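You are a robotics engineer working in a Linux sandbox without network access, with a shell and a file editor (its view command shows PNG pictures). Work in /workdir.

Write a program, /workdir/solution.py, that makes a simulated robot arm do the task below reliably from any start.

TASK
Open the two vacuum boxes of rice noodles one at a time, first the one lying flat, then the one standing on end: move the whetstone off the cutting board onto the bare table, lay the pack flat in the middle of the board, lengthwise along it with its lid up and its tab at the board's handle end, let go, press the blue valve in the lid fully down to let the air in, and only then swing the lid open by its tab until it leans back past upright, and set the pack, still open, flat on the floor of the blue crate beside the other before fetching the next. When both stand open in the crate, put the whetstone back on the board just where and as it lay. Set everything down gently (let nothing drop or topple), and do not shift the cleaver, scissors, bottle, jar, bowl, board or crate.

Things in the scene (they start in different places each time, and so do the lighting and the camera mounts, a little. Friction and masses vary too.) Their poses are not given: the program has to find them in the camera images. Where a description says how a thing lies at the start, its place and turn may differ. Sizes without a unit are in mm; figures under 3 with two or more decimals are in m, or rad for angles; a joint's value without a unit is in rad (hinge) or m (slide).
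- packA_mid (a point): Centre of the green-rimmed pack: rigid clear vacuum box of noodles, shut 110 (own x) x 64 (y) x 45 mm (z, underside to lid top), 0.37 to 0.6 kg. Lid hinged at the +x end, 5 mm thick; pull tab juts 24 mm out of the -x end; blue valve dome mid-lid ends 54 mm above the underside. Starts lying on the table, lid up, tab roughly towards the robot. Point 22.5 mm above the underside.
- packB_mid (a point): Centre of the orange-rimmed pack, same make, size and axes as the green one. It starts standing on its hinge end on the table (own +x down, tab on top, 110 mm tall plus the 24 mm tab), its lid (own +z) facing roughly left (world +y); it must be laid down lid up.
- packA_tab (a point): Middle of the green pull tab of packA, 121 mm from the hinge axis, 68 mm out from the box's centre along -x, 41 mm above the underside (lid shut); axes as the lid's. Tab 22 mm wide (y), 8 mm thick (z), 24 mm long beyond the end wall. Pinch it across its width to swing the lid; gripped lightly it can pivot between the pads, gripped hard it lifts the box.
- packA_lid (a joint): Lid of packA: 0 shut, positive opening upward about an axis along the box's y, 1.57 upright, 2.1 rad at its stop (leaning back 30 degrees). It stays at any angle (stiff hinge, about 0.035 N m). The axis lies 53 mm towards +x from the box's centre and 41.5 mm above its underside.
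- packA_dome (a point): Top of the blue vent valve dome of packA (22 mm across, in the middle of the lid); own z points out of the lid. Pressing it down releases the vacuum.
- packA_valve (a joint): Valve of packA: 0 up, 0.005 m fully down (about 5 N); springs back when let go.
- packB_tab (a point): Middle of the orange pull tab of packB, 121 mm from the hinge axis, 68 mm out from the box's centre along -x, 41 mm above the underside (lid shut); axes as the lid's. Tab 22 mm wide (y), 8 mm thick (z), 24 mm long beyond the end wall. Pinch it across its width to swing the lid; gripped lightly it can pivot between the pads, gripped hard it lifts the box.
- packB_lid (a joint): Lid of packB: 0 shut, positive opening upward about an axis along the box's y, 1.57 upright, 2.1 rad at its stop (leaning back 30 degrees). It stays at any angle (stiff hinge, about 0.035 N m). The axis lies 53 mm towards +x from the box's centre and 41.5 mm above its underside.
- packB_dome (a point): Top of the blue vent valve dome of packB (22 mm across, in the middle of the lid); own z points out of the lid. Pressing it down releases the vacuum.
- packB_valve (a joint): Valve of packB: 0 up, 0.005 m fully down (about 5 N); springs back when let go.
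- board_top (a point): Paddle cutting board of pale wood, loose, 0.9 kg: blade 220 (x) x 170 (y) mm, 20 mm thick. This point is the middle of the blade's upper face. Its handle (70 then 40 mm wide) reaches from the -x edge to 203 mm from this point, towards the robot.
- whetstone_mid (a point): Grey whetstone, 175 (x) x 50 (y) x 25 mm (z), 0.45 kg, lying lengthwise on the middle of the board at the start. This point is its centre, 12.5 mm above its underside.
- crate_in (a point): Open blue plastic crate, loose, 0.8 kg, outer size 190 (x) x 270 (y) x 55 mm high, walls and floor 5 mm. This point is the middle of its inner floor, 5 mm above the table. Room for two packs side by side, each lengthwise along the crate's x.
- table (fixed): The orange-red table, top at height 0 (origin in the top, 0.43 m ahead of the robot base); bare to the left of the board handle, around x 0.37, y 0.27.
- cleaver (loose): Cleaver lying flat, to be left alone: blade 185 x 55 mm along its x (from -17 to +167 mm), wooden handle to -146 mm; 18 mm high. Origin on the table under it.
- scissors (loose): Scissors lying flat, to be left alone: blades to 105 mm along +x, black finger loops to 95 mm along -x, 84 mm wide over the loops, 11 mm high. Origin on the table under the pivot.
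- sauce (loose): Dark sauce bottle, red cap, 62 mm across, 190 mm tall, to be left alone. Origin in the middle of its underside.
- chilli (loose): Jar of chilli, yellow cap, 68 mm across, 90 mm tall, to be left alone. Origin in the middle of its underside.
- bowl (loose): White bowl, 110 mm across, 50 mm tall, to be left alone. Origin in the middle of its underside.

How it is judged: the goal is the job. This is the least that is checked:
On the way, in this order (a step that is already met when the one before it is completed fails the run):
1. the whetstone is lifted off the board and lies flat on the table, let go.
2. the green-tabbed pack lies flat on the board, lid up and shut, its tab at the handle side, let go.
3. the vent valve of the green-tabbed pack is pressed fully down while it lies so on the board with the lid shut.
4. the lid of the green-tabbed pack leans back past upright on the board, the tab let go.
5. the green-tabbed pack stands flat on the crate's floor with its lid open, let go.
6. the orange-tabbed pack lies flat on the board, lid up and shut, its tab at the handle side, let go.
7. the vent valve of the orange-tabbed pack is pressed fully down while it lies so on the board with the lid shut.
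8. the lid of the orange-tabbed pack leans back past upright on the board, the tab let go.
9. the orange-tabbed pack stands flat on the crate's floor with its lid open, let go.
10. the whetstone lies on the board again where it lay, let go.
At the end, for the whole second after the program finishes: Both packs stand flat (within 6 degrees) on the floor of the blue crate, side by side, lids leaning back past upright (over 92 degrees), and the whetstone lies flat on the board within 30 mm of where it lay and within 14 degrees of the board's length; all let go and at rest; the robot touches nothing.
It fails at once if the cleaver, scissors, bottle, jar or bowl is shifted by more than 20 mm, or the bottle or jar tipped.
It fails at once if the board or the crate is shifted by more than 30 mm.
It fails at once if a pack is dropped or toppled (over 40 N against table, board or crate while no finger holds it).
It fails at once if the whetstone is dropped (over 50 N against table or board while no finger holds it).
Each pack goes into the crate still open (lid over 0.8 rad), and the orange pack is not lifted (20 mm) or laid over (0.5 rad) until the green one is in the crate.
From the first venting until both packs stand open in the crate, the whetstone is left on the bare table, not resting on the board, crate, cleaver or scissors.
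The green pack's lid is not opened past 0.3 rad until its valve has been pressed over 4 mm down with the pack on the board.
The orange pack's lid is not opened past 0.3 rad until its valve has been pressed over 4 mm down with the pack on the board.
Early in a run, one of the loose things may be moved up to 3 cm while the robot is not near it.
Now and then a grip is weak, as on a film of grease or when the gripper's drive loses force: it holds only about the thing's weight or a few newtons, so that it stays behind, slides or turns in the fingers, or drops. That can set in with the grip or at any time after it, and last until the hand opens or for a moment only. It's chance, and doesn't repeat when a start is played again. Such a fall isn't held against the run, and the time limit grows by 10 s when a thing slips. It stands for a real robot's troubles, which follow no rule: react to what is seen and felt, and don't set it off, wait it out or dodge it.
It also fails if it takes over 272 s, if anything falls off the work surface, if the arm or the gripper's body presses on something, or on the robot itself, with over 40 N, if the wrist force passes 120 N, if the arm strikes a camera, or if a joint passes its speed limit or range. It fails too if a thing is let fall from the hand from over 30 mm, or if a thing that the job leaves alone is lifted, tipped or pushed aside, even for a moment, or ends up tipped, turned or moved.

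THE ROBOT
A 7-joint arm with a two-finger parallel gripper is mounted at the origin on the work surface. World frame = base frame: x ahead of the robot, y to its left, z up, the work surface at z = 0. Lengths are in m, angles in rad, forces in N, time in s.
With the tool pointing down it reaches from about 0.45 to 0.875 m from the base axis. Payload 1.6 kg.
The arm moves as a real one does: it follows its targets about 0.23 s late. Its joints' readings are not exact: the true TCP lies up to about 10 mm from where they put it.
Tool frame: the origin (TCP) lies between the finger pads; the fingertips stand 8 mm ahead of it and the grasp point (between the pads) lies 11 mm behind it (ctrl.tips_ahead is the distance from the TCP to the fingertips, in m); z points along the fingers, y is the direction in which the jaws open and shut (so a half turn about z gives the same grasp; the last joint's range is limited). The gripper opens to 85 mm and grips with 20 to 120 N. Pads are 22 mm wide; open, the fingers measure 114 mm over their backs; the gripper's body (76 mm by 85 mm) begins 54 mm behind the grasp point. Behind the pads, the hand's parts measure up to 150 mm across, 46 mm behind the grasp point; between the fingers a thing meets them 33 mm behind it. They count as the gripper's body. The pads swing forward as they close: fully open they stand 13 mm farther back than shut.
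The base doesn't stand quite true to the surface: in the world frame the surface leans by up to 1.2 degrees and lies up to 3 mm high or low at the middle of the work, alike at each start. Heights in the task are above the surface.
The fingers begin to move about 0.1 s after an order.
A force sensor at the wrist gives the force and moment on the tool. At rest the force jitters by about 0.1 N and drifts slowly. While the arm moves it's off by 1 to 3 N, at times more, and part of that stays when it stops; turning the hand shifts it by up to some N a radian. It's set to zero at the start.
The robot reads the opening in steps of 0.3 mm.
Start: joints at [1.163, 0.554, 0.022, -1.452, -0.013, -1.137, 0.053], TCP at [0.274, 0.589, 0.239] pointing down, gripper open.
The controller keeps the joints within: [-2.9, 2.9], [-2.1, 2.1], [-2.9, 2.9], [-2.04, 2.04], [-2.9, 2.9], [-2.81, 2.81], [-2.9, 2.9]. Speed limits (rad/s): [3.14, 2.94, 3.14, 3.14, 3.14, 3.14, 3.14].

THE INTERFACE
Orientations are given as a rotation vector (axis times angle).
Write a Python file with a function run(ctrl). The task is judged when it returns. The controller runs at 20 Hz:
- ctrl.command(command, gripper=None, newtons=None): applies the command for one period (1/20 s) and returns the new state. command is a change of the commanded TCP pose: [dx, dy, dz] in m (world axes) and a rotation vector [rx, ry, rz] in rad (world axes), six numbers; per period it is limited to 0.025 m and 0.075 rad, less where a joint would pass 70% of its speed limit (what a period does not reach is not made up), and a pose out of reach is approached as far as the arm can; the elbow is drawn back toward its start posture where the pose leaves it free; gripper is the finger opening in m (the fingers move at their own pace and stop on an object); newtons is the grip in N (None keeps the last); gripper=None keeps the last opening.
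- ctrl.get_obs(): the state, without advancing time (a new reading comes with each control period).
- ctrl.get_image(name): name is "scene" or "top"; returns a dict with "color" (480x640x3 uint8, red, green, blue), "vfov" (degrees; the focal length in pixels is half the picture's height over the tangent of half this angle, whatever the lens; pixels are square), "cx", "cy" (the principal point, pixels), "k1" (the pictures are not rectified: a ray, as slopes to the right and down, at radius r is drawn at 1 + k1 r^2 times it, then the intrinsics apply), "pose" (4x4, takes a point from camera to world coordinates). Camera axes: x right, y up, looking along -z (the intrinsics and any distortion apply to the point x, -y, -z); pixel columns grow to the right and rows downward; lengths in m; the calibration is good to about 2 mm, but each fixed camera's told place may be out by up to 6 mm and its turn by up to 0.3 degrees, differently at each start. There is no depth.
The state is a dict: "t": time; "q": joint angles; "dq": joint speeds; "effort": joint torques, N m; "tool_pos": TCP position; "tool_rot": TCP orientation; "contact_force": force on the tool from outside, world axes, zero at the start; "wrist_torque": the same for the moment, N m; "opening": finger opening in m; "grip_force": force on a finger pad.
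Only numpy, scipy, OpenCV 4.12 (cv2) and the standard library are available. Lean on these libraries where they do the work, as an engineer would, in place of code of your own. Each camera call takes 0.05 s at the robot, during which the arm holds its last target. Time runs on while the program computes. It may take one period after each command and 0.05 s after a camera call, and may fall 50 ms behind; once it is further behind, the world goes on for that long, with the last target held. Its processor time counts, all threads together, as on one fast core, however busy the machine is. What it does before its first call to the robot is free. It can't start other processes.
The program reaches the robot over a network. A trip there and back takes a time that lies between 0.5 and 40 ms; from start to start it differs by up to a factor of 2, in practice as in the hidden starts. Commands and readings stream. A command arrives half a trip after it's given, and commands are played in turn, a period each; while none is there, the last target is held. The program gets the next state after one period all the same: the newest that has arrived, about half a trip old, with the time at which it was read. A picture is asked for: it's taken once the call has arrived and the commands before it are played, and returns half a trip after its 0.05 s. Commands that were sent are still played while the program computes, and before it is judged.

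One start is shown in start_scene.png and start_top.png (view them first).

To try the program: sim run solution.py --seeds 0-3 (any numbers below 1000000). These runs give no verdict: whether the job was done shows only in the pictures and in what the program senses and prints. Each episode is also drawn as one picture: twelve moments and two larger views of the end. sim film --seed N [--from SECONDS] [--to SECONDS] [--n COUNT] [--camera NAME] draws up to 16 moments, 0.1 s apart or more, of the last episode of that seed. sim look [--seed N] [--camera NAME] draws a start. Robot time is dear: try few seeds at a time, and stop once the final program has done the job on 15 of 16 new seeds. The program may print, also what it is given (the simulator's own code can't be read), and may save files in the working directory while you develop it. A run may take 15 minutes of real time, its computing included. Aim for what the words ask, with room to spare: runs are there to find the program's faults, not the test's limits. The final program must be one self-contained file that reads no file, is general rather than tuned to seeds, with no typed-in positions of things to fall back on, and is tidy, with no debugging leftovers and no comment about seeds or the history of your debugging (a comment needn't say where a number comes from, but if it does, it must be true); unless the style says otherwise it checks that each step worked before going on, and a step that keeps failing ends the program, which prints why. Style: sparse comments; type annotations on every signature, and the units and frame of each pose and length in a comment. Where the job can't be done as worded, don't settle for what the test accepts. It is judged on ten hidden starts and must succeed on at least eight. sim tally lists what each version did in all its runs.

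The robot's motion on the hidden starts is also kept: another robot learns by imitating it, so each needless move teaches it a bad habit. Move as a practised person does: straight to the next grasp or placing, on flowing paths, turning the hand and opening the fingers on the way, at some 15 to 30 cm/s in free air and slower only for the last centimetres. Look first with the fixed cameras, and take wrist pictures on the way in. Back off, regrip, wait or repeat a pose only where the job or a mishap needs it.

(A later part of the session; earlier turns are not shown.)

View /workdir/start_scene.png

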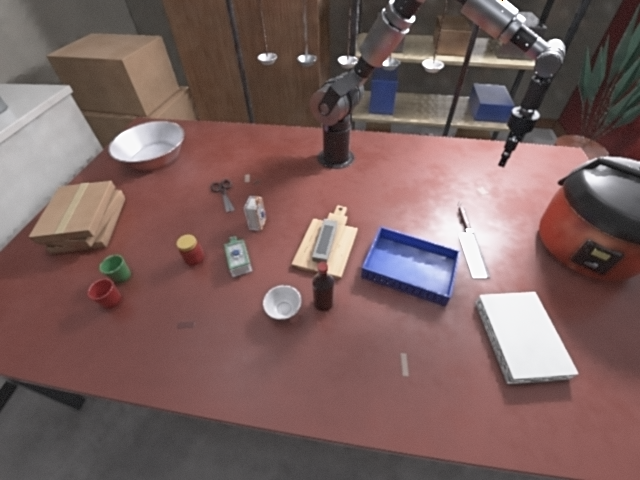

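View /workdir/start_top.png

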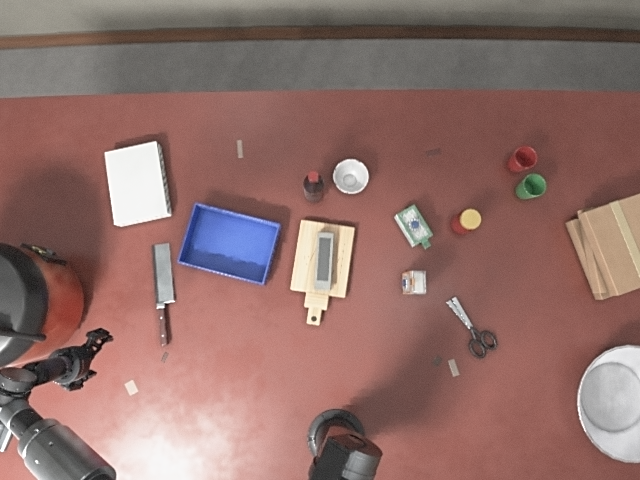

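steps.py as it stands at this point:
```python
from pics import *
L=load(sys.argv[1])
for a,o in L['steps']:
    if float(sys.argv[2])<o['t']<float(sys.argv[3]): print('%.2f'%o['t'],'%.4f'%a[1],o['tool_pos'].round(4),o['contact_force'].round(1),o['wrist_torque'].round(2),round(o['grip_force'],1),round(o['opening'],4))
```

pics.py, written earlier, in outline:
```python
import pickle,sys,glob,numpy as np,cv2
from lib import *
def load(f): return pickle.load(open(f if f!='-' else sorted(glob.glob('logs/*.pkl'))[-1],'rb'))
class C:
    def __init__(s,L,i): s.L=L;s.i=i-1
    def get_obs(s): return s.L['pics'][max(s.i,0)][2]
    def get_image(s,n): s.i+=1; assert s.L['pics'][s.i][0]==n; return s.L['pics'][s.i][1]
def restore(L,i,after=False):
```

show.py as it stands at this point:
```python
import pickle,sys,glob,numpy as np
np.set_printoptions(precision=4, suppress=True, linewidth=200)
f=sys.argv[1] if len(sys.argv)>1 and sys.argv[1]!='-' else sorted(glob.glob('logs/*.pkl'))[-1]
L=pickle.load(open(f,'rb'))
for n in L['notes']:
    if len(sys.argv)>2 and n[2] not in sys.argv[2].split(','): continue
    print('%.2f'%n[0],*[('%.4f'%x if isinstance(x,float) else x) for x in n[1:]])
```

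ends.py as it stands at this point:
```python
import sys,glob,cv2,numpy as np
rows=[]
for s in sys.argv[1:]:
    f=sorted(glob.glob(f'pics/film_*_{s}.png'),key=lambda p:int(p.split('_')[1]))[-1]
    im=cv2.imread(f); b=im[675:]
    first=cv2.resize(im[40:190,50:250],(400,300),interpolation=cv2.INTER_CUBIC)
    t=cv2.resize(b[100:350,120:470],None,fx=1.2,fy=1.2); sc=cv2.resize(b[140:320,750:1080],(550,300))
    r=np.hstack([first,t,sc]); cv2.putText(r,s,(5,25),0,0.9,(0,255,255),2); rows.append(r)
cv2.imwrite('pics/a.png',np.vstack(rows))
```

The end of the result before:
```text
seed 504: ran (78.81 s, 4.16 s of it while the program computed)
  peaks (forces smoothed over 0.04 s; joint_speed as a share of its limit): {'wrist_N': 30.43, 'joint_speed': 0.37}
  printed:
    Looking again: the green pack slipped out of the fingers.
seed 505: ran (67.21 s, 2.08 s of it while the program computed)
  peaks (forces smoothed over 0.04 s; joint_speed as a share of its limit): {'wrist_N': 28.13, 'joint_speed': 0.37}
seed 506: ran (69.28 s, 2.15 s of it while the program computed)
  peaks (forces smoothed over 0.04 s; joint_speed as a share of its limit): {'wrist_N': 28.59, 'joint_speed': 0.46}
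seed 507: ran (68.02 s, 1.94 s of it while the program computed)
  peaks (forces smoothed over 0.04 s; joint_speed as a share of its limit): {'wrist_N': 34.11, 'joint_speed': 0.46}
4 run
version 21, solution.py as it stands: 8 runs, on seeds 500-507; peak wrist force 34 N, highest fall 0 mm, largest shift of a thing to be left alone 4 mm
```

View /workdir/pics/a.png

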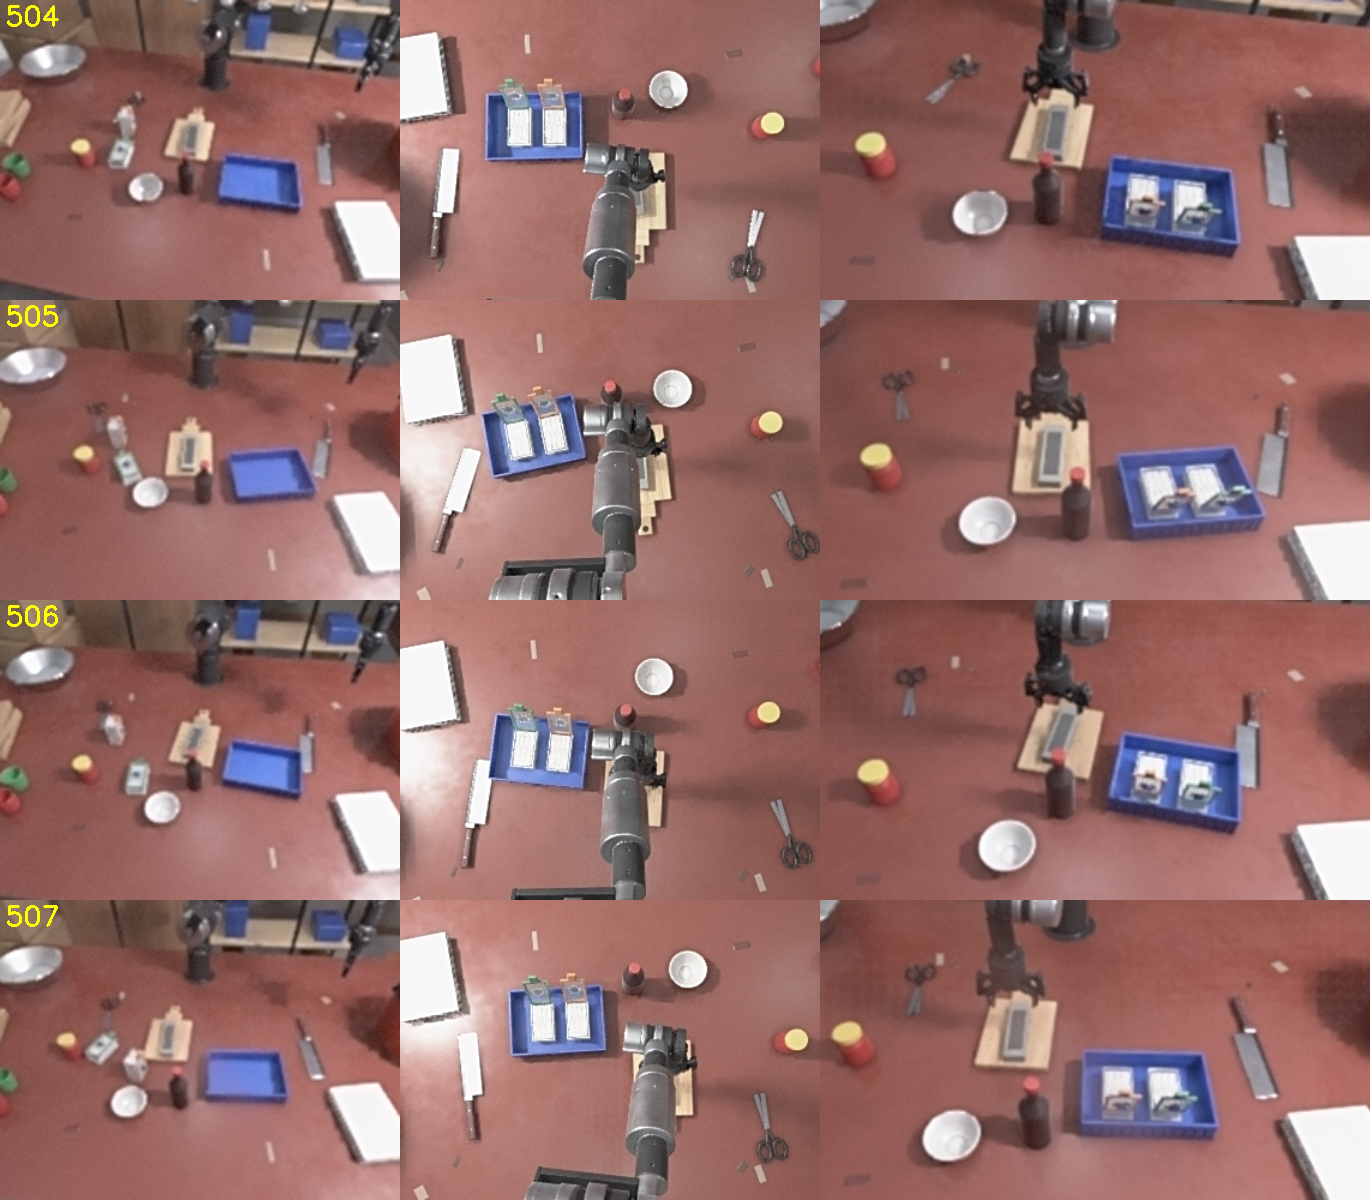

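```bash
cd /workdir && sim run solution.py --seeds 508-511 | grep -v drawn && python3 ends.py 508 509 510 511; sim tally | tail -1
```

View /workdir/pics/a.png

```text
seed 508: ran (79.27 s, 4.0 s of it while the program computed)
  peaks (forces smoothed over 0.04 s; joint_speed as a share of its limit): {'wrist_N': 28.33, 'joint_speed': 0.4}
  printed:
    Looking again: the orange pack slipped out of the fingers.
seed 509: ran (74.01 s, 2.81 s of it while the program computed)
  peaks (forces smoothed over 0.04 s; joint_speed as a share of its limit): {'wrist_N': 33.15, 'joint_speed': 0.39}
  printed:
    Looking again: the orange pack shifted in the fingers.
seed 510: ran (68.37 s, 2.07 s of it while the program computed)
  peaks (forces smoothed over 0.04 s; joint_speed as a share of its limit): {'wrist_N': 41.31, 'joint_speed': 0.46}
seed 511: ran (76.28 s, 3.98 s of it while the program computed)
  peaks (forces smoothed over 0.04 s; joint_speed as a share of its limit): {'wrist_N': 27.34, 'joint_speed': 0.47}
  printed:
    Looking again: the orange pack slipped out of the fingers.
4 run
version 21, solution.py as it stands: 12 runs, on seeds 500-511; peak wrist force 41 N, highest fall 0 mm, largest shift of a thing to be left alone 4 mm
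```

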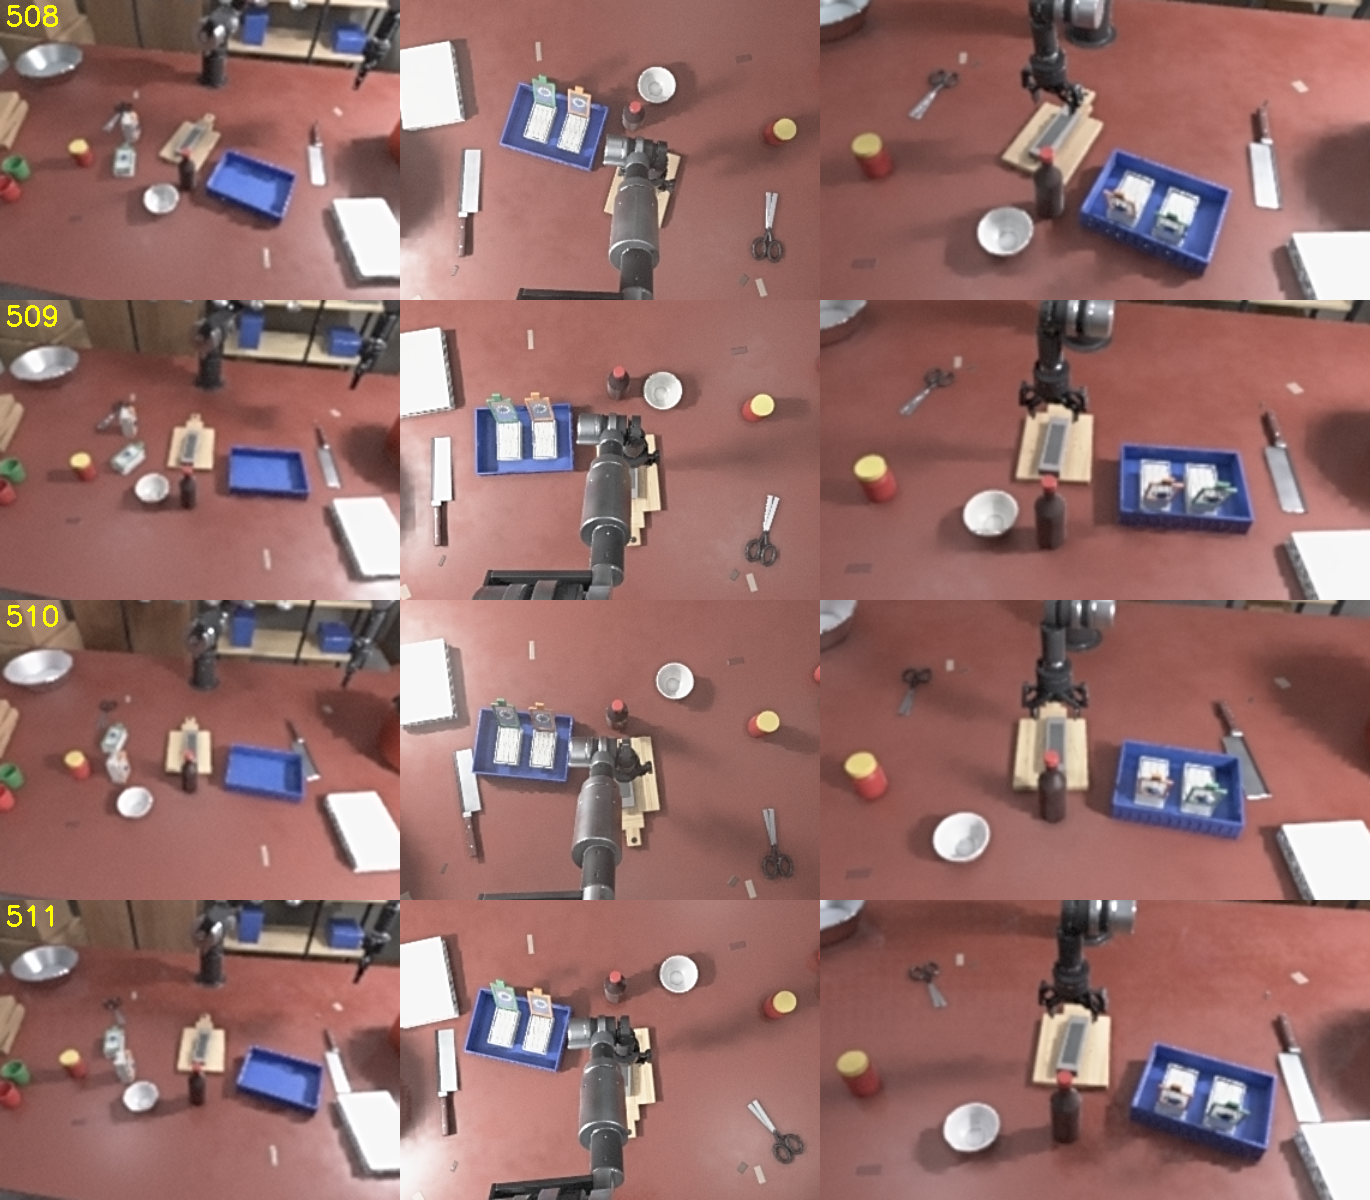

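```bash
cd /workdir && python3 - <<'EOF'
import subprocess,cv2,numpy as np
rows=[]
for s,a,b in ((500,11,35),(504,11,35),(508,33,63),(511,33,63),(509,34,49)):
    p=subprocess.run(f'sim film --seed {s} --from {a} --to {b} --n 16 --camera scene',shell=True,capture_output=True,text=True).stdout.split()[-1]
    im=cv2.imread(p);T=[]
    for k in range(16):
        t=im[k//4*225:(k//4+1)*225,k%4*300:(k%4+1)*300];z=cv2.resize(t[60:145,95:205],(176,136),interpolation=cv2.INTER_CUBIC);z[:12,:70]=t[:12,:70];T.append(z)
    cv2.putText(T[0],str(s),(5,130),0,.7,(0,255,255),2)
    rows+=[np.hstack(T[:8]),np.hstack(T[8:])]
cv2.imwrite('pics/a.png',np.vstack(rows))
EOF
```

View /workdir/pics/a.png

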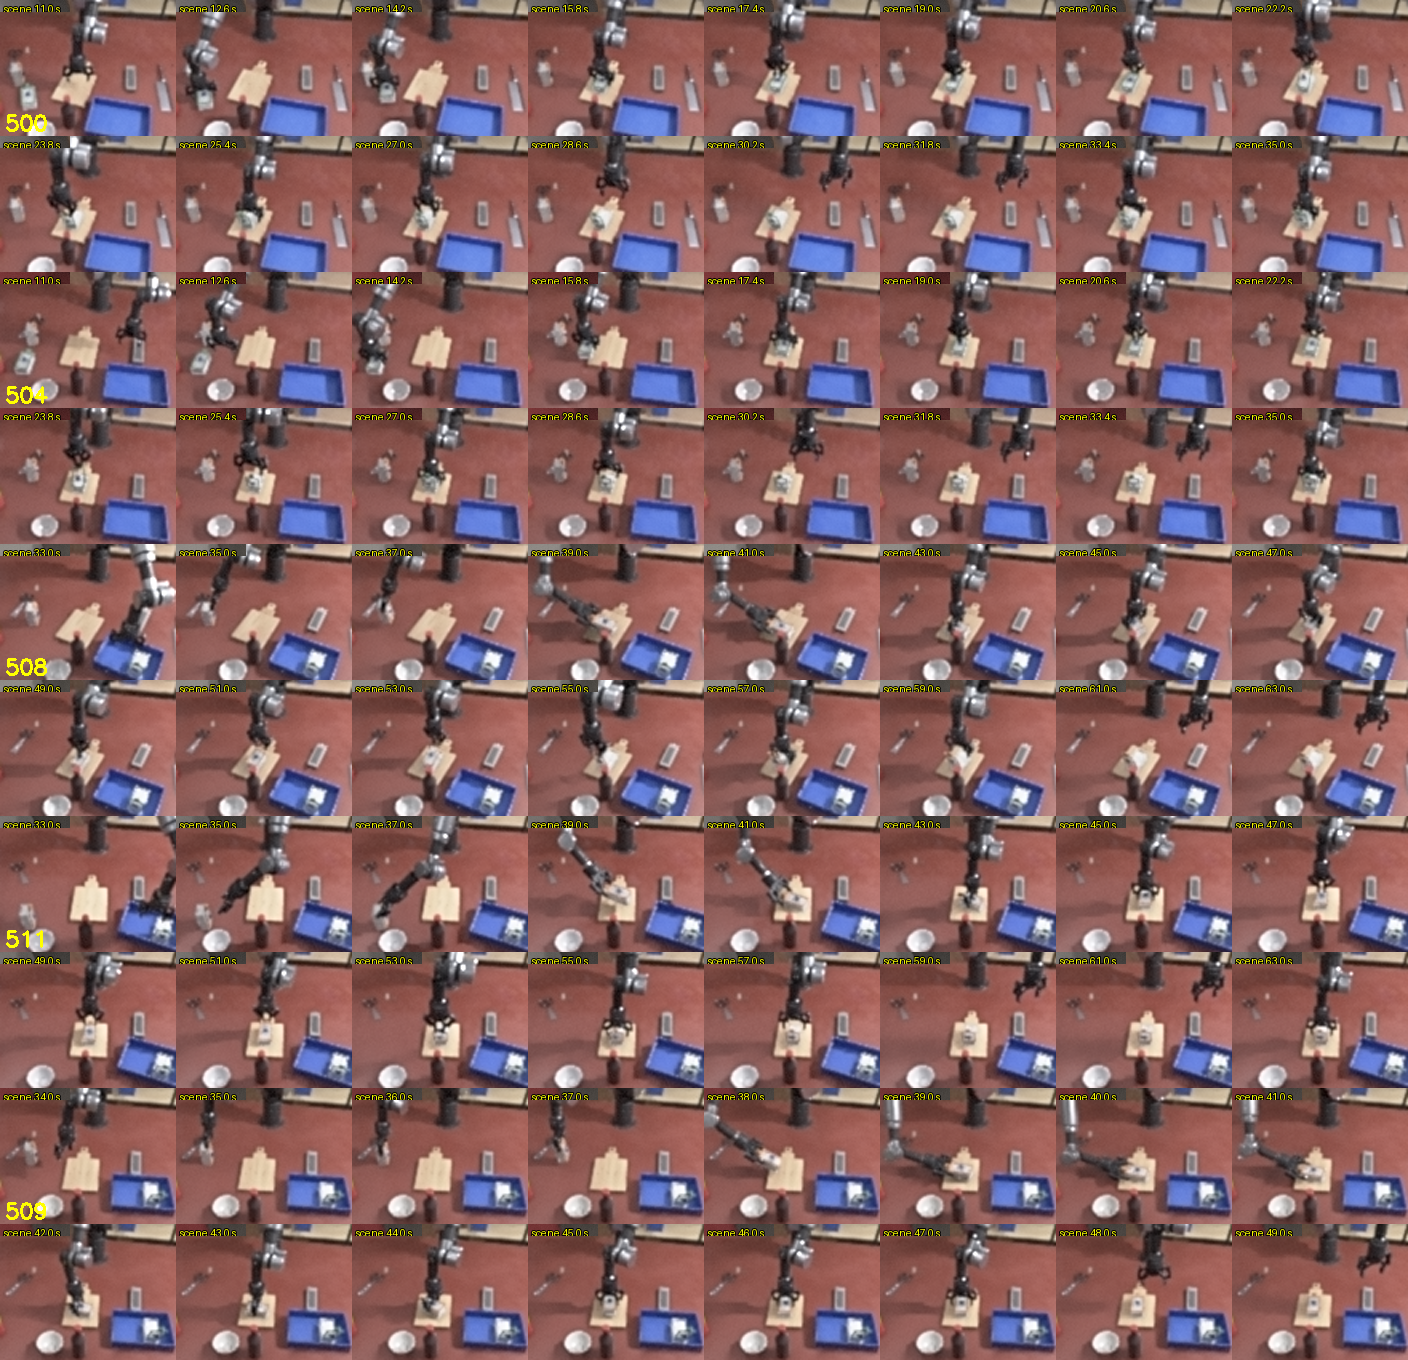

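```bash
cd /workdir && echo normal retry; python3 steps.py logs/1799234981_15821.pkl 34.9 36.0; echo seed6; python3 steps.py logs/1799230672_15356.pkl 26.7 28.6; cat > t11.py <<'EOF'
from pics import *
import sys
M=[]
for f,i in (('logs/1799234981_15821.pkl',16),('logs/1799234981_15821.pkl',23),('logs/1799230672_15356.pkl',16)):
    j,V=restore(load(f),i-2);M.append(np.vstack([draw(v,[],j.robot.pose[:3,3],6,36) for v in V]))
cv2.imwrite('pics/a.png',np.hstack(M)[...,::-1])
EOF
python3 t11.py
```

View /workdir/pics/a.png

```text
normal retry
34.93 0.0440 [ 0.4696 -0.0207  0.035 ] [ 0.5  0.3 -0.3] [-0.   -0.07  0.  ] 0.0 0.0694
34.98 0.0440 [ 0.4696 -0.0208  0.035 ] [-1.9  0.7  8.2] [ 0.09  0.57 -0.01] 37.5 0.0635
35.03 0.0440 [ 0.4696 -0.0207  0.035 ] [-0.   0.5 14. ] [ 0.07  0.23 -0.03] 38.4 0.0635
35.08 0.0440 [ 0.4696 -0.0208  0.035 ] [ 0.1  1.  13.1] [ 0.11  0.15 -0.01] 38.4 0.0635
35.44 0.0440 [ 0.4696 -0.0207  0.035 ] [ 0.2  0.8 13.5] [ 0.12  0.15 -0.01] 38.4 0.0635
35.49 0.0440 [ 0.4696 -0.0207  0.035 ] [-0.1  0.8 13.3] [ 0.12  0.16 -0.02] 38.4 0.0635
35.54 0.0440 [ 0.4696 -0.0208  0.0349] [ 0.1  0.7 12.9] [0.1  0.14 0.  ] 38.4 0.0635
35.59 0.0440 [ 0.4696 -0.0208  0.035 ] [ 1.6 -0.2 -4.5] [-0.08 -0.23  0.01] 39.4 0.0635
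35.64 0.0440 [ 0.469  -0.0205  0.0356] [ 1.3 -0.3 -4.8] [-0.03 -0.18 -0.01] 39.5 0.0635
35.69 0.0440 [ 0.4679 -0.0202  0.0374] [ 0.7 -0.1 -5.1] [ 0.04 -0.13 -0.  ] 39.5 0.0635
35.74 0.0440 [ 0.467  -0.0204  0.0408] [ 0.2  0.6 -5.3] [ 0.   -0.07  0.01] 39.5 0.0635
35.79 0.0440 [ 0.4672 -0.0207  0.0458] [ 0.5  0.  -5. ] [-0.03 -0.09  0.01] 39.5 0.0635
35.84 0.0440 [ 0.468  -0.0208  0.0519] [ 1.1 -0.2 -4.9] [-0.02 -0.1   0.  ] 39.5 0.0635
35.89 0.0440 [ 0.4691 -0.0201  0.0585] [ 0.8 -0.5 -4. ] [-0.05 -0.09  0.01] 39.5 0.0635
35.94 0.0440 [ 0.4705 -0.0185  0.0652] [ 0.9 -1.6 -4.2] [-0.05 -0.08  0.01] 39.5 0.0635
35.99 0.0440 [ 0.4722 -0.0158  0.0716] [ 1.1 -1.3 -4.1] [-0.06 -0.08 -0.01] 39.5 0.0635
seed6
26.71 0.0440 [0.4948 0.0024 0.0343] [ 0.4 -0.8  0.1] [-0.02 -0.01  0.02] 0.0 0.0849
26.76 0.0440 [0.4947 0.0023 0.0342] [ 0.6 -0.7  0.1] [-0.03 -0.01  0.05] 0.0 0.0849
26.81 0.0440 [0.4946 0.0022 0.034 ] [ 0.5 -0.8  0. ] [-0.03  0.    0.03] 0.0 0.0825
26.86 0.0440 [0.4945 0.0022 0.0338] [ 0.4 -0.6  0. ] [-0.04  0.01  0.02] 0.0 0.0761
26.91 0.0440 [0.4945 0.0022 0.0337] [ 0.2 -0.6  0.2] [-0.01  0.01  0.03] 0.0 0.0694
26.96 0.0440 [0.4946 0.0021 0.0338] [-4.  -0.3 10.5] [-0.19  0.92 -0.01] 37.0 0.0635
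27.01 0.0440 [0.4945 0.0021 0.0338] [-1.9 -1.4 18.5] [-0.3   0.42 -0.01] 38.3 0.0635
27.06 0.0440 [0.4945 0.0021 0.0338] [-1.9 -0.9 17.8] [-0.2   0.39  0.01] 38.1 0.0635
27.34 0.0440 [0.4945 0.002  0.0338] [-1.5 -1.  17.9] [-0.21  0.39  0.  ] 38.1 0.0635
27.39 0.0440 [0.4945 0.002  0.0338] [-1.8 -0.8 17.6] [-0.22  0.38  0.  ] 38.1 0.0635
27.44 0.0440 [0.4945 0.002  0.0338] [-1.2 -1.4 13.9] [-0.28  0.29  0.  ] 37.8 0.0635
27.49 0.0440 [0.4945 0.0021 0.0339] [ 1.3 -1.8 -5. ] [-0.17 -0.08  0.05] 39.5 0.0635
27.54 0.0440 [0.4938 0.0023 0.0344] [ 0.7 -0.9 -6.3] [-0.06 -0.03  0.03] 39.8 0.0635
27.59 0.0440 [0.4926 0.0025 0.0361] [ 0.5 -0.6 -6.5] [-0.01  0.02  0.03] 39.8 0.0635
27.64 0.0440 [0.4918 0.0025 0.0394] [ 0.3 -0.5 -6.5] [-0.01  0.09  0.02] 39.8 0.0635
27.69 0.0440 [0.4918 0.0022 0.0443] [ 0.  -0.9 -6.8] [-0.03  0.08  0.04] 39.8 0.0635
27.74 0.0440 [0.4927 0.0022 0.0505] [-0.5 -1.5 -6.1] [-0.07  0.04  0.03] 39.8 0.0635
27.79 0.0440 [0.4939 0.0029 0.0574] [ 0.2 -1.5 -3.3] [-0.07  0.01  0.04] 39.0 0.0633
27.84 0.0440 [0.4952 0.0047 0.0643] [-0.1 -1.4 -2.5] [-0.11  0.    0.02] 38.6 0.0627
27.89 0.0440 [0.4965 0.0077 0.0708] [ 0.1 -1.9  0.2] [-0.07  0.    0.03] 0.0 0.0563
27.94 0.0440 [0.498  0.0118 0.0765] [ 0.4 -1.5  0.5] [-0.06  0.    0.01] 0.0 0.0489
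27.99 0.0440 [0.4995 0.0172 0.081 ] [ 0.6 -2.1  0.6] [-0.06  0.    0.03] 0.0 0.0443
28.04 0.0440 [0.5011 0.0236 0.0841] [ 0.7 -0.2  0.5] [ 0.04 -0.01  0.02] 0.0 0.0441
28.09 0.0850 [0.5023 0.0278 0.0852] [1.2 1.5 0.9] [ 0.1  -0.06  0.02] 0.0 0.0441
28.14 0.0850 [0.5021 0.0275 0.0847] [0.4 0.1 1.2] [ 0.03 -0.02  0.04] 0.0 0.0441
28.19 0.0850 [0.5016 0.0248 0.0831] [ 0.7 -0.6  0.6] [-0.01 -0.01  0.01] 0.0 0.0465
28.24 0.0850 [0.5004 0.0212 0.0812] [ 0.1 -0.6 -0.1] [-0.03  0.01  0.02] 0.0 0.0534
28.29 0.0850 [0.4993 0.0179 0.0796] [ 0.5 -1.2  0.1] [-0.04  0.    0.02] 0.0 0.0609
28.34 0.0850 [0.4987 0.0155 0.0785] [ 1.2 -1.  -0.3] [-0.04 -0.    0.03] 0.0 0.0681
28.39 0.0850 [0.4984 0.014  0.0778] [ 0.5 -1.2 -0.1] [-0.04 -0.    0.03] 0.0 0.0748
28.44 0.0850 [0.4983 0.0132 0.0775] [ 0.5 -0.6  0.1] [-0.02 -0.    0.03] 0.0 0.0814
28.49 0.0850 [0.4983 0.0126 0.0773] [ 0.6 -0.8 -0. ] [-0.02 -0.02  0.01] 0.0 0.0849
28.54 0.0850 [0.4983 0.0123 0.0773] [ 0.2 -0.9 -0.1] [-0.02 -0.01  0.03] 0.0 0.0849
28.59 0.0850 [0.4983 0.0121 0.0772] [ 0.5 -0.8  0. ] [-0.03 -0.01  0.04] 0.0 0.0849
```

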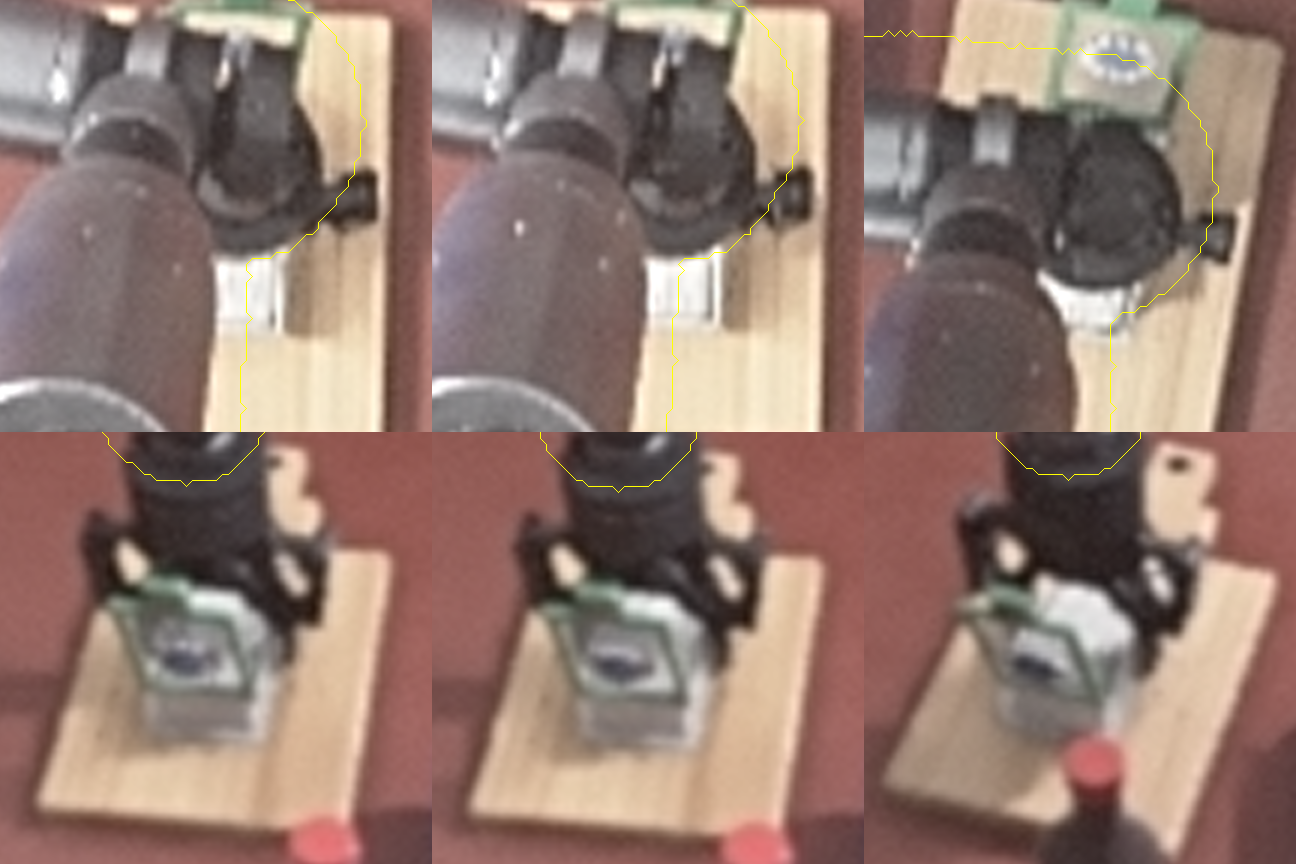

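```bash
cd /workdir && sim run solution.py --seeds 512-515 | grep -v drawn && python3 ends.py 512 513 514 515; sim tally | tail -1; sim run dev.py --seeds 510 | grep -v drawn; python3 - <<'EOF'
import pickle,glob,numpy as np
L=pickle.load(open(sorted(glob.glob('/workdir/logs/*.pkl'))[-1],'rb'))
for a,o in L['steps']:
    if np.linalg.norm(o['contact_force'])>24: print(round(o['t'],2),a[1],o['tool_pos'].round(3),o['contact_force'].round(1),round(o['opening'],4))
EOF
python3 show.py - pressed,touch,choose | cut -c1-170; md5sum solution.py
```

View /workdir/pics/a.png

```text
seed 512: ran (69.28 s, 2.08 s of it while the program computed)
  peaks (forces smoothed over 0.04 s; joint_speed as a share of its limit): {'wrist_N': 27.56, 'joint_speed': 0.41}
seed 513: ran (67.52 s, 2.08 s of it while the program computed)
  peaks (forces smoothed over 0.04 s; joint_speed as a share of its limit): {'wrist_N': 28.92, 'joint_speed': 0.45}
seed 514: ran (69.23 s, 2.23 s of it while the program computed)
  peaks (forces smoothed over 0.04 s; joint_speed as a share of its limit): {'wrist_N': 32.79, 'joint_speed': 0.44}
seed 515: ran (67.93 s, 2.01 s of it while the program computed)
  peaks (forces smoothed over 0.04 s; joint_speed as a share of its limit): {'wrist_N': 32.25, 'joint_speed': 0.46}
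4 run
version 21, solution.py as it stands: 16 runs, on seeds 500-515; peak wrist force 41 N, highest fall 0 mm, largest shift of a thing to be left alone 7 mm
seed 510: ran (68.92 s, 2.22 s of it while the program computed)
  peaks (forces smoothed over 0.04 s; joint_speed as a share of its limit): {'wrist_N': 32.3, 'joint_speed': 0.46}
  printed:
    log /workdir/logs/1799235750_7451.pkl t 67.5833
1 run
9.18 0.030000000000000002 [0.368 0.294 0.016] [-3.1  0.7 25.3] 0.0491
9.23 0.085 [0.368 0.294 0.016] [-3.4  0.5 28.3] 0.0491
9.28 0.085 [0.368 0.294 0.016] [-3.4  0.4 29. ] 0.0491
17.13 0.044 [0.512 0.007 0.034] [-5.4  0.5 33. ] 0.0635
17.18 0.044 [0.512 0.007 0.034] [-5.2  0.6 30.2] 0.0635
17.23 0.085 [0.512 0.007 0.034] [-5.8  0.2 32.6] 0.0635
17.28 0.085 [0.512 0.007 0.034] [-5.8 -0.1 32.6] 0.0635
42.45 0.044 [0.524 0.009 0.034] [-2.1 -1.  25.4] 0.0638
45.12 0.085 [0.517 0.009 0.035] [-6.5  6.9 38.1] 0.0635
48.13 0.0 [0.516 0.008 0.074] [-6.3  1.3 26.2] 0.0
48.18 0.0 [0.516 0.008 0.074] [-6.9  2.2 29. ] 0.0
55.39 0.044 [0.518 0.009 0.033] [-4.5  6.8 23.7] 0.0635
58.96 0.085 [0.585 0.25  0.017] [-9.2 -0.1 24.2] 0.0635
62.07 0.030000000000000002 [0.374 0.294 0.015] [-4.  -3.4 23.9] 0.0494
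65.92 0.030000000000000002 [0.508 0.018 0.033] [-3.2  0.5 24.3] 0.0491
65.97 0.085 [0.508 0.018 0.033] [-3.5  0.8 26.6] 0.0491
66.02 0.085 [0.508 0.018 0.033] [-4.1  0.7 26.4] 0.0491
0.00 2 choose whetstone 0.2232 0.0960 0.1600 [0.37 0.29 0.  ] 0.0000 [-0.0022 -0.      0.0157] 0.0850
9.18 5 touch whetstone 0.0010
9.58 7 choose green pack 0.0632 0.0000 -0.0000 [0.5104 0.004  0.02  ] 0.1372 [ 0.     -0.      0.0149] 0.0850
17.18 10 touch green pack 0.0014
20.15 12 pressed 0.0055 -0.0042 [-4.6852  1.047  22.9771] [0.3047 0.8448 0.0306]
25.17 14 choose green pack 0.1217 0.0000 -0.0000 [0.588 0.352 0.005] -0.0671 [ 0.     -0.      0.0149] 0.0850
31.39 16 touch green pack 0.0002
31.69 18 choose orange pack 1.5590 0.0000 -0.8000 [0.5199 0.0053 0.02  ] 1.2372 [-0.0238 -0.      0.0171] 0.0850
40.21 21 touch orange pack 0.0045
40.51 23 choose orange pack 0.4400 0.0000 -0.0000 [0.5104 0.004  0.02  ] 0.1372 [ 0.     -0.      0.0149] 0.0850
45.07 25 touch orange pack 0.0017
48.18 27 pressed 0.0059 -0.0053 [-6.8608  2.2391 29.0243] [0.6051 1.2461 0.0462]
53.19 29 choose orange pack 0.2559 0.0000 -0.0000 [0.581  0.2482 0.005 ] -0.0671 [ 0.     -0.      0.0149] 0.0850
58.91 31 touch orange pack 0.0001
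59.21 33 choose whetstone 0.1030 0.0480 0.0800 [0.5046 0.0146 0.02  ] 0.1376 [-0.0011 -0.      0.0148] 0.0850
65.92 36 touch whetstone -0.0003
b08681cba352b2decbe564bdc2cfe719  solution.py
```

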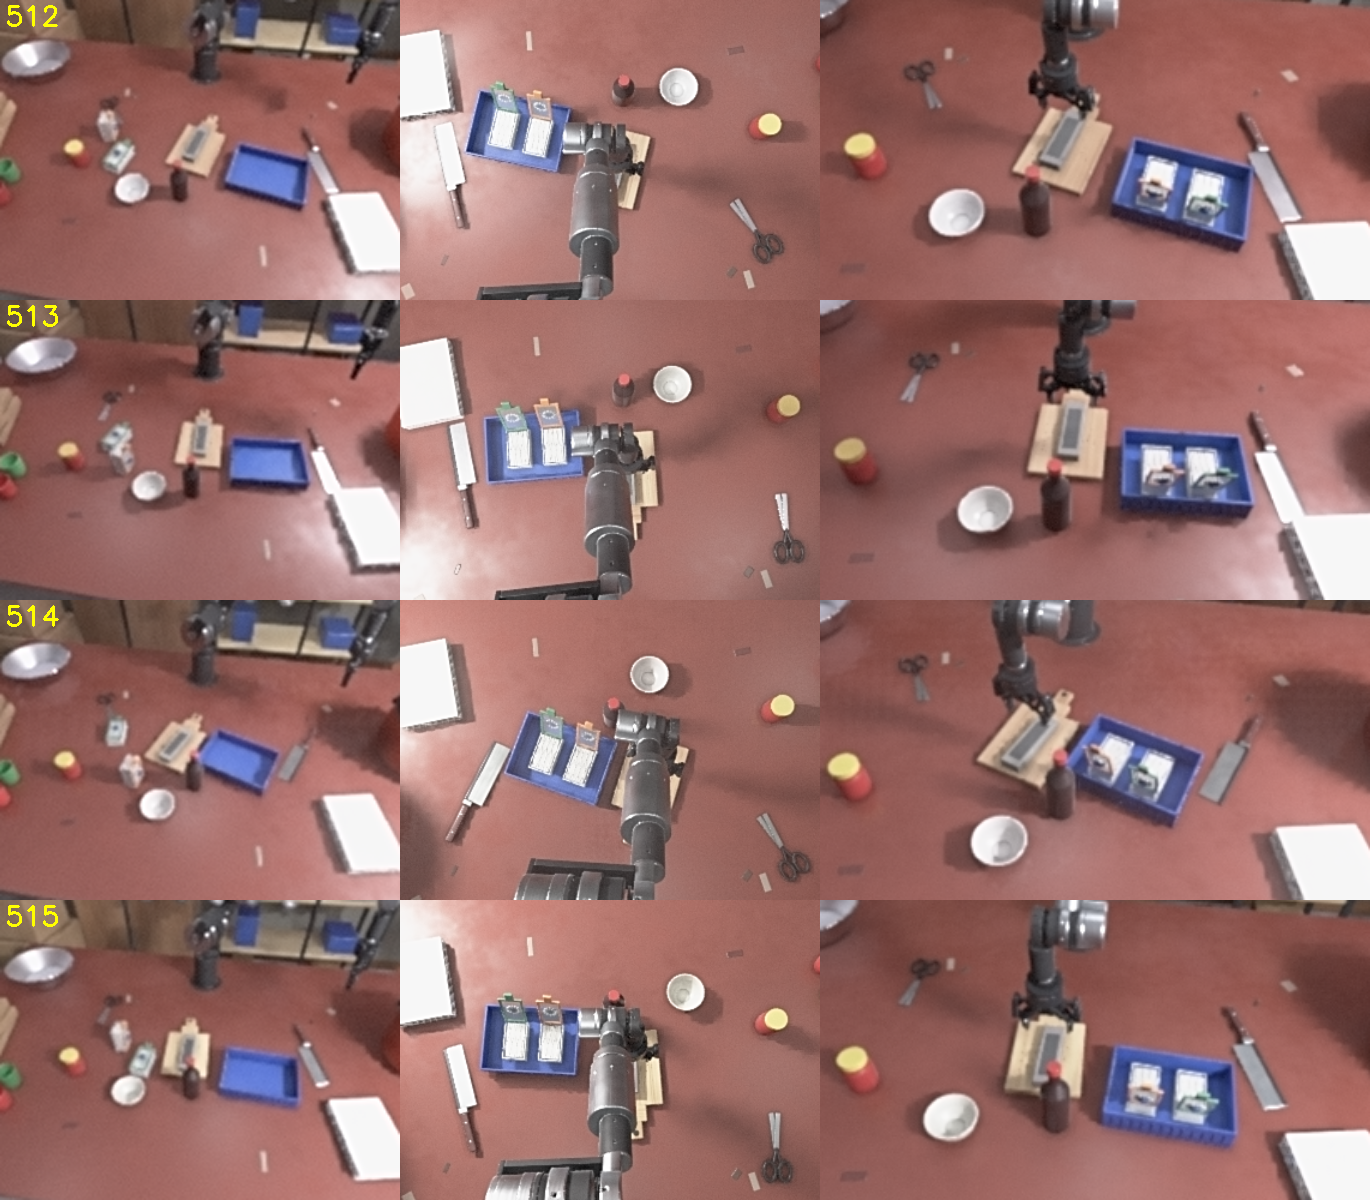

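```bash
cd /workdir && python3 - <<'EOF'
import subprocess,cv2,glob,numpy as np
R=[]
for s in (512,513,514,515):
    p=subprocess.run(f'sim look --seed {s} --camera top',shell=True,capture_output=True,text=True).stdout.split()[-1]
    a=cv2.resize(cv2.imread(p),(600,450),interpolation=cv2.INTER_AREA)
    b=cv2.imread(glob.glob(f'pics/film_*_{s}.png')[0])[675:,:600]
    g=lambda x:cv2.cvtColor(x,cv2.COLOR_BGR2GRAY)
    d=cv2.resize(np.dstack([g(a),g(a),g(b)])[120:350,110:480],None,fx=1.85,fy=1.85,interpolation=cv2.INTER_CUBIC);cv2.putText(d,str(s),(5,25),0,.9,(0,255,255),2);R.append(d)
cv2.imwrite('pics/a.png',np.vstack([np.hstack(R[:2]),np.hstack(R[2:])]))
EOF
```

View /workdir/pics/a.png

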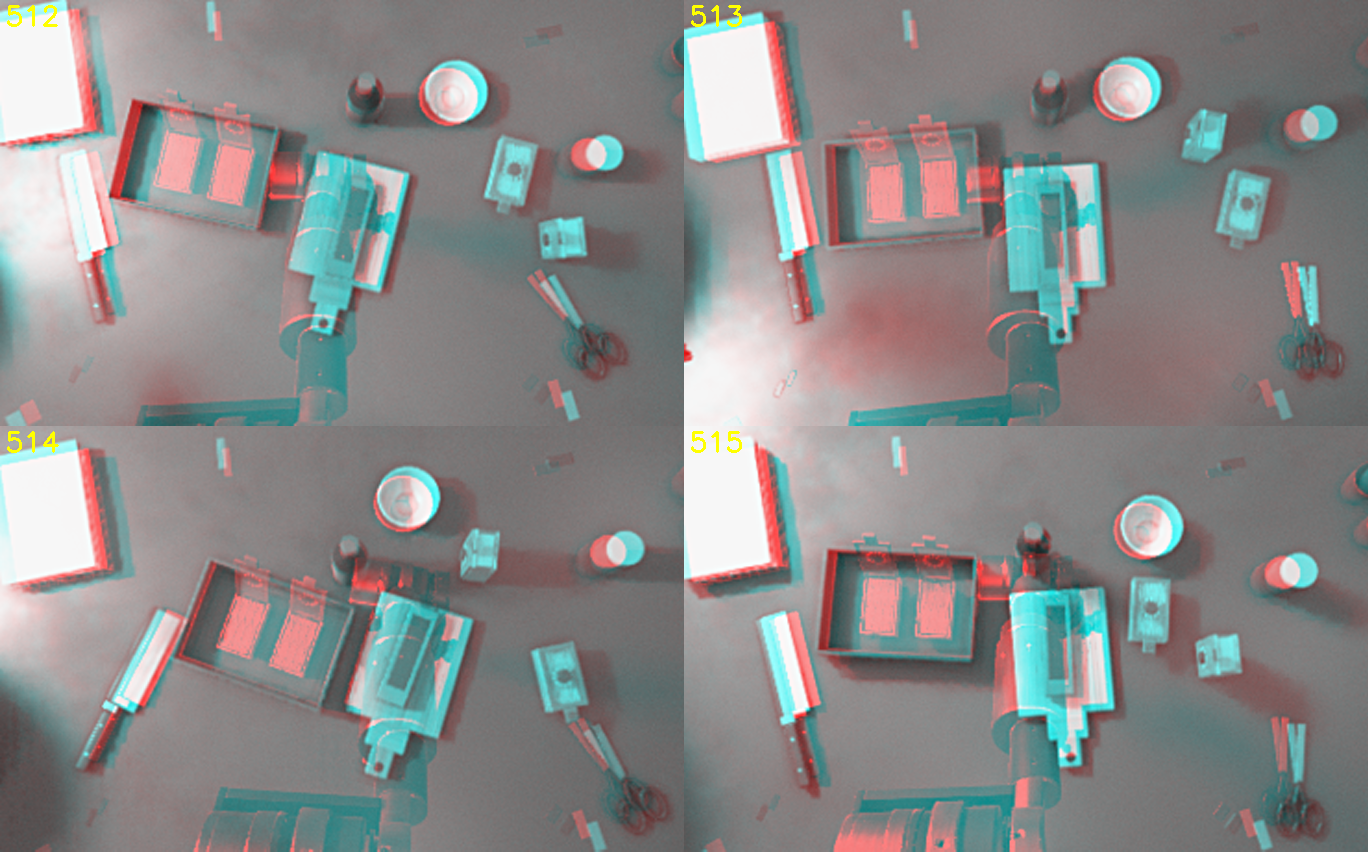

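```bash
cd /workdir && python3 - <<'EOF'
import subprocess,cv2,glob,numpy as np
R=[]
for s,T in ((512,69.2),(513,67.5),(514,69.2),(515,67.9)):
    p=subprocess.run(f'sim film --seed {s} --from 0 --to {T} --n 2 --camera top',shell=True,capture_output=True,text=True).stdout.split()[-1]
    im=cv2.imread(p);print(im.shape);h=im.shape[0];w=h*4//3
    a,b=(cv2.resize(cv2.cvtColor(im[:,k*w:(k+1)*w],cv2.COLOR_BGR2GRAY),(600,450),interpolation=cv2.INTER_CUBIC) for k in (0,1))
    d=cv2.resize(np.dstack([a,a,b])[120:350,110:480],None,fx=1.85,fy=1.85,interpolation=cv2.INTER_CUBIC);cv2.putText(d,str(s),(5,25),0,.9,(0,255,255),2);R.append(d)
cv2.imwrite('pics/a.png',np.vstack([np.hstack(R[:2]),np.hstack(R[2:])]))
EOF
```

View /workdir/pics/a.png

```text
(450, 1200, 3)
(450, 1200, 3)
(450, 1200, 3)
(450, 1200, 3)
```

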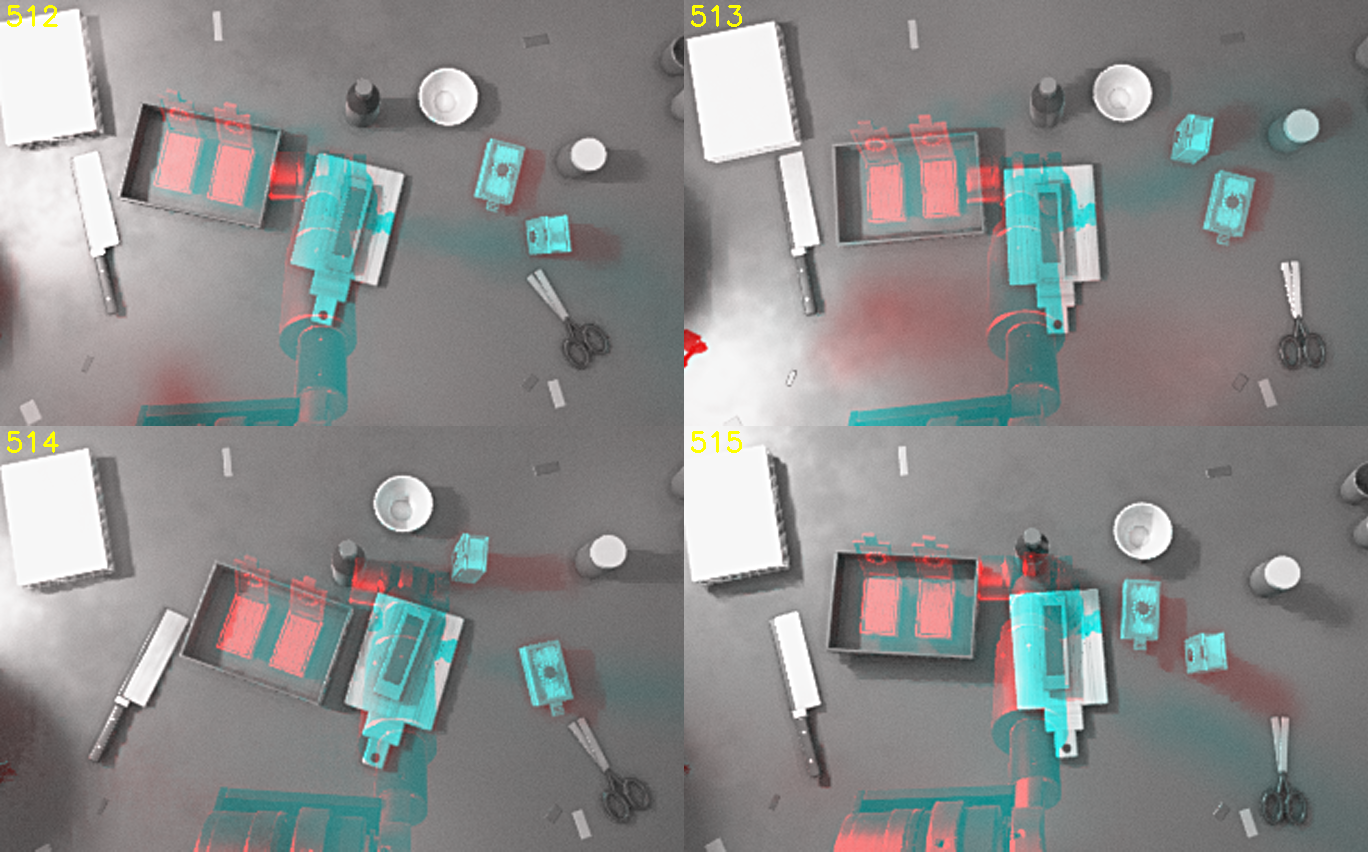

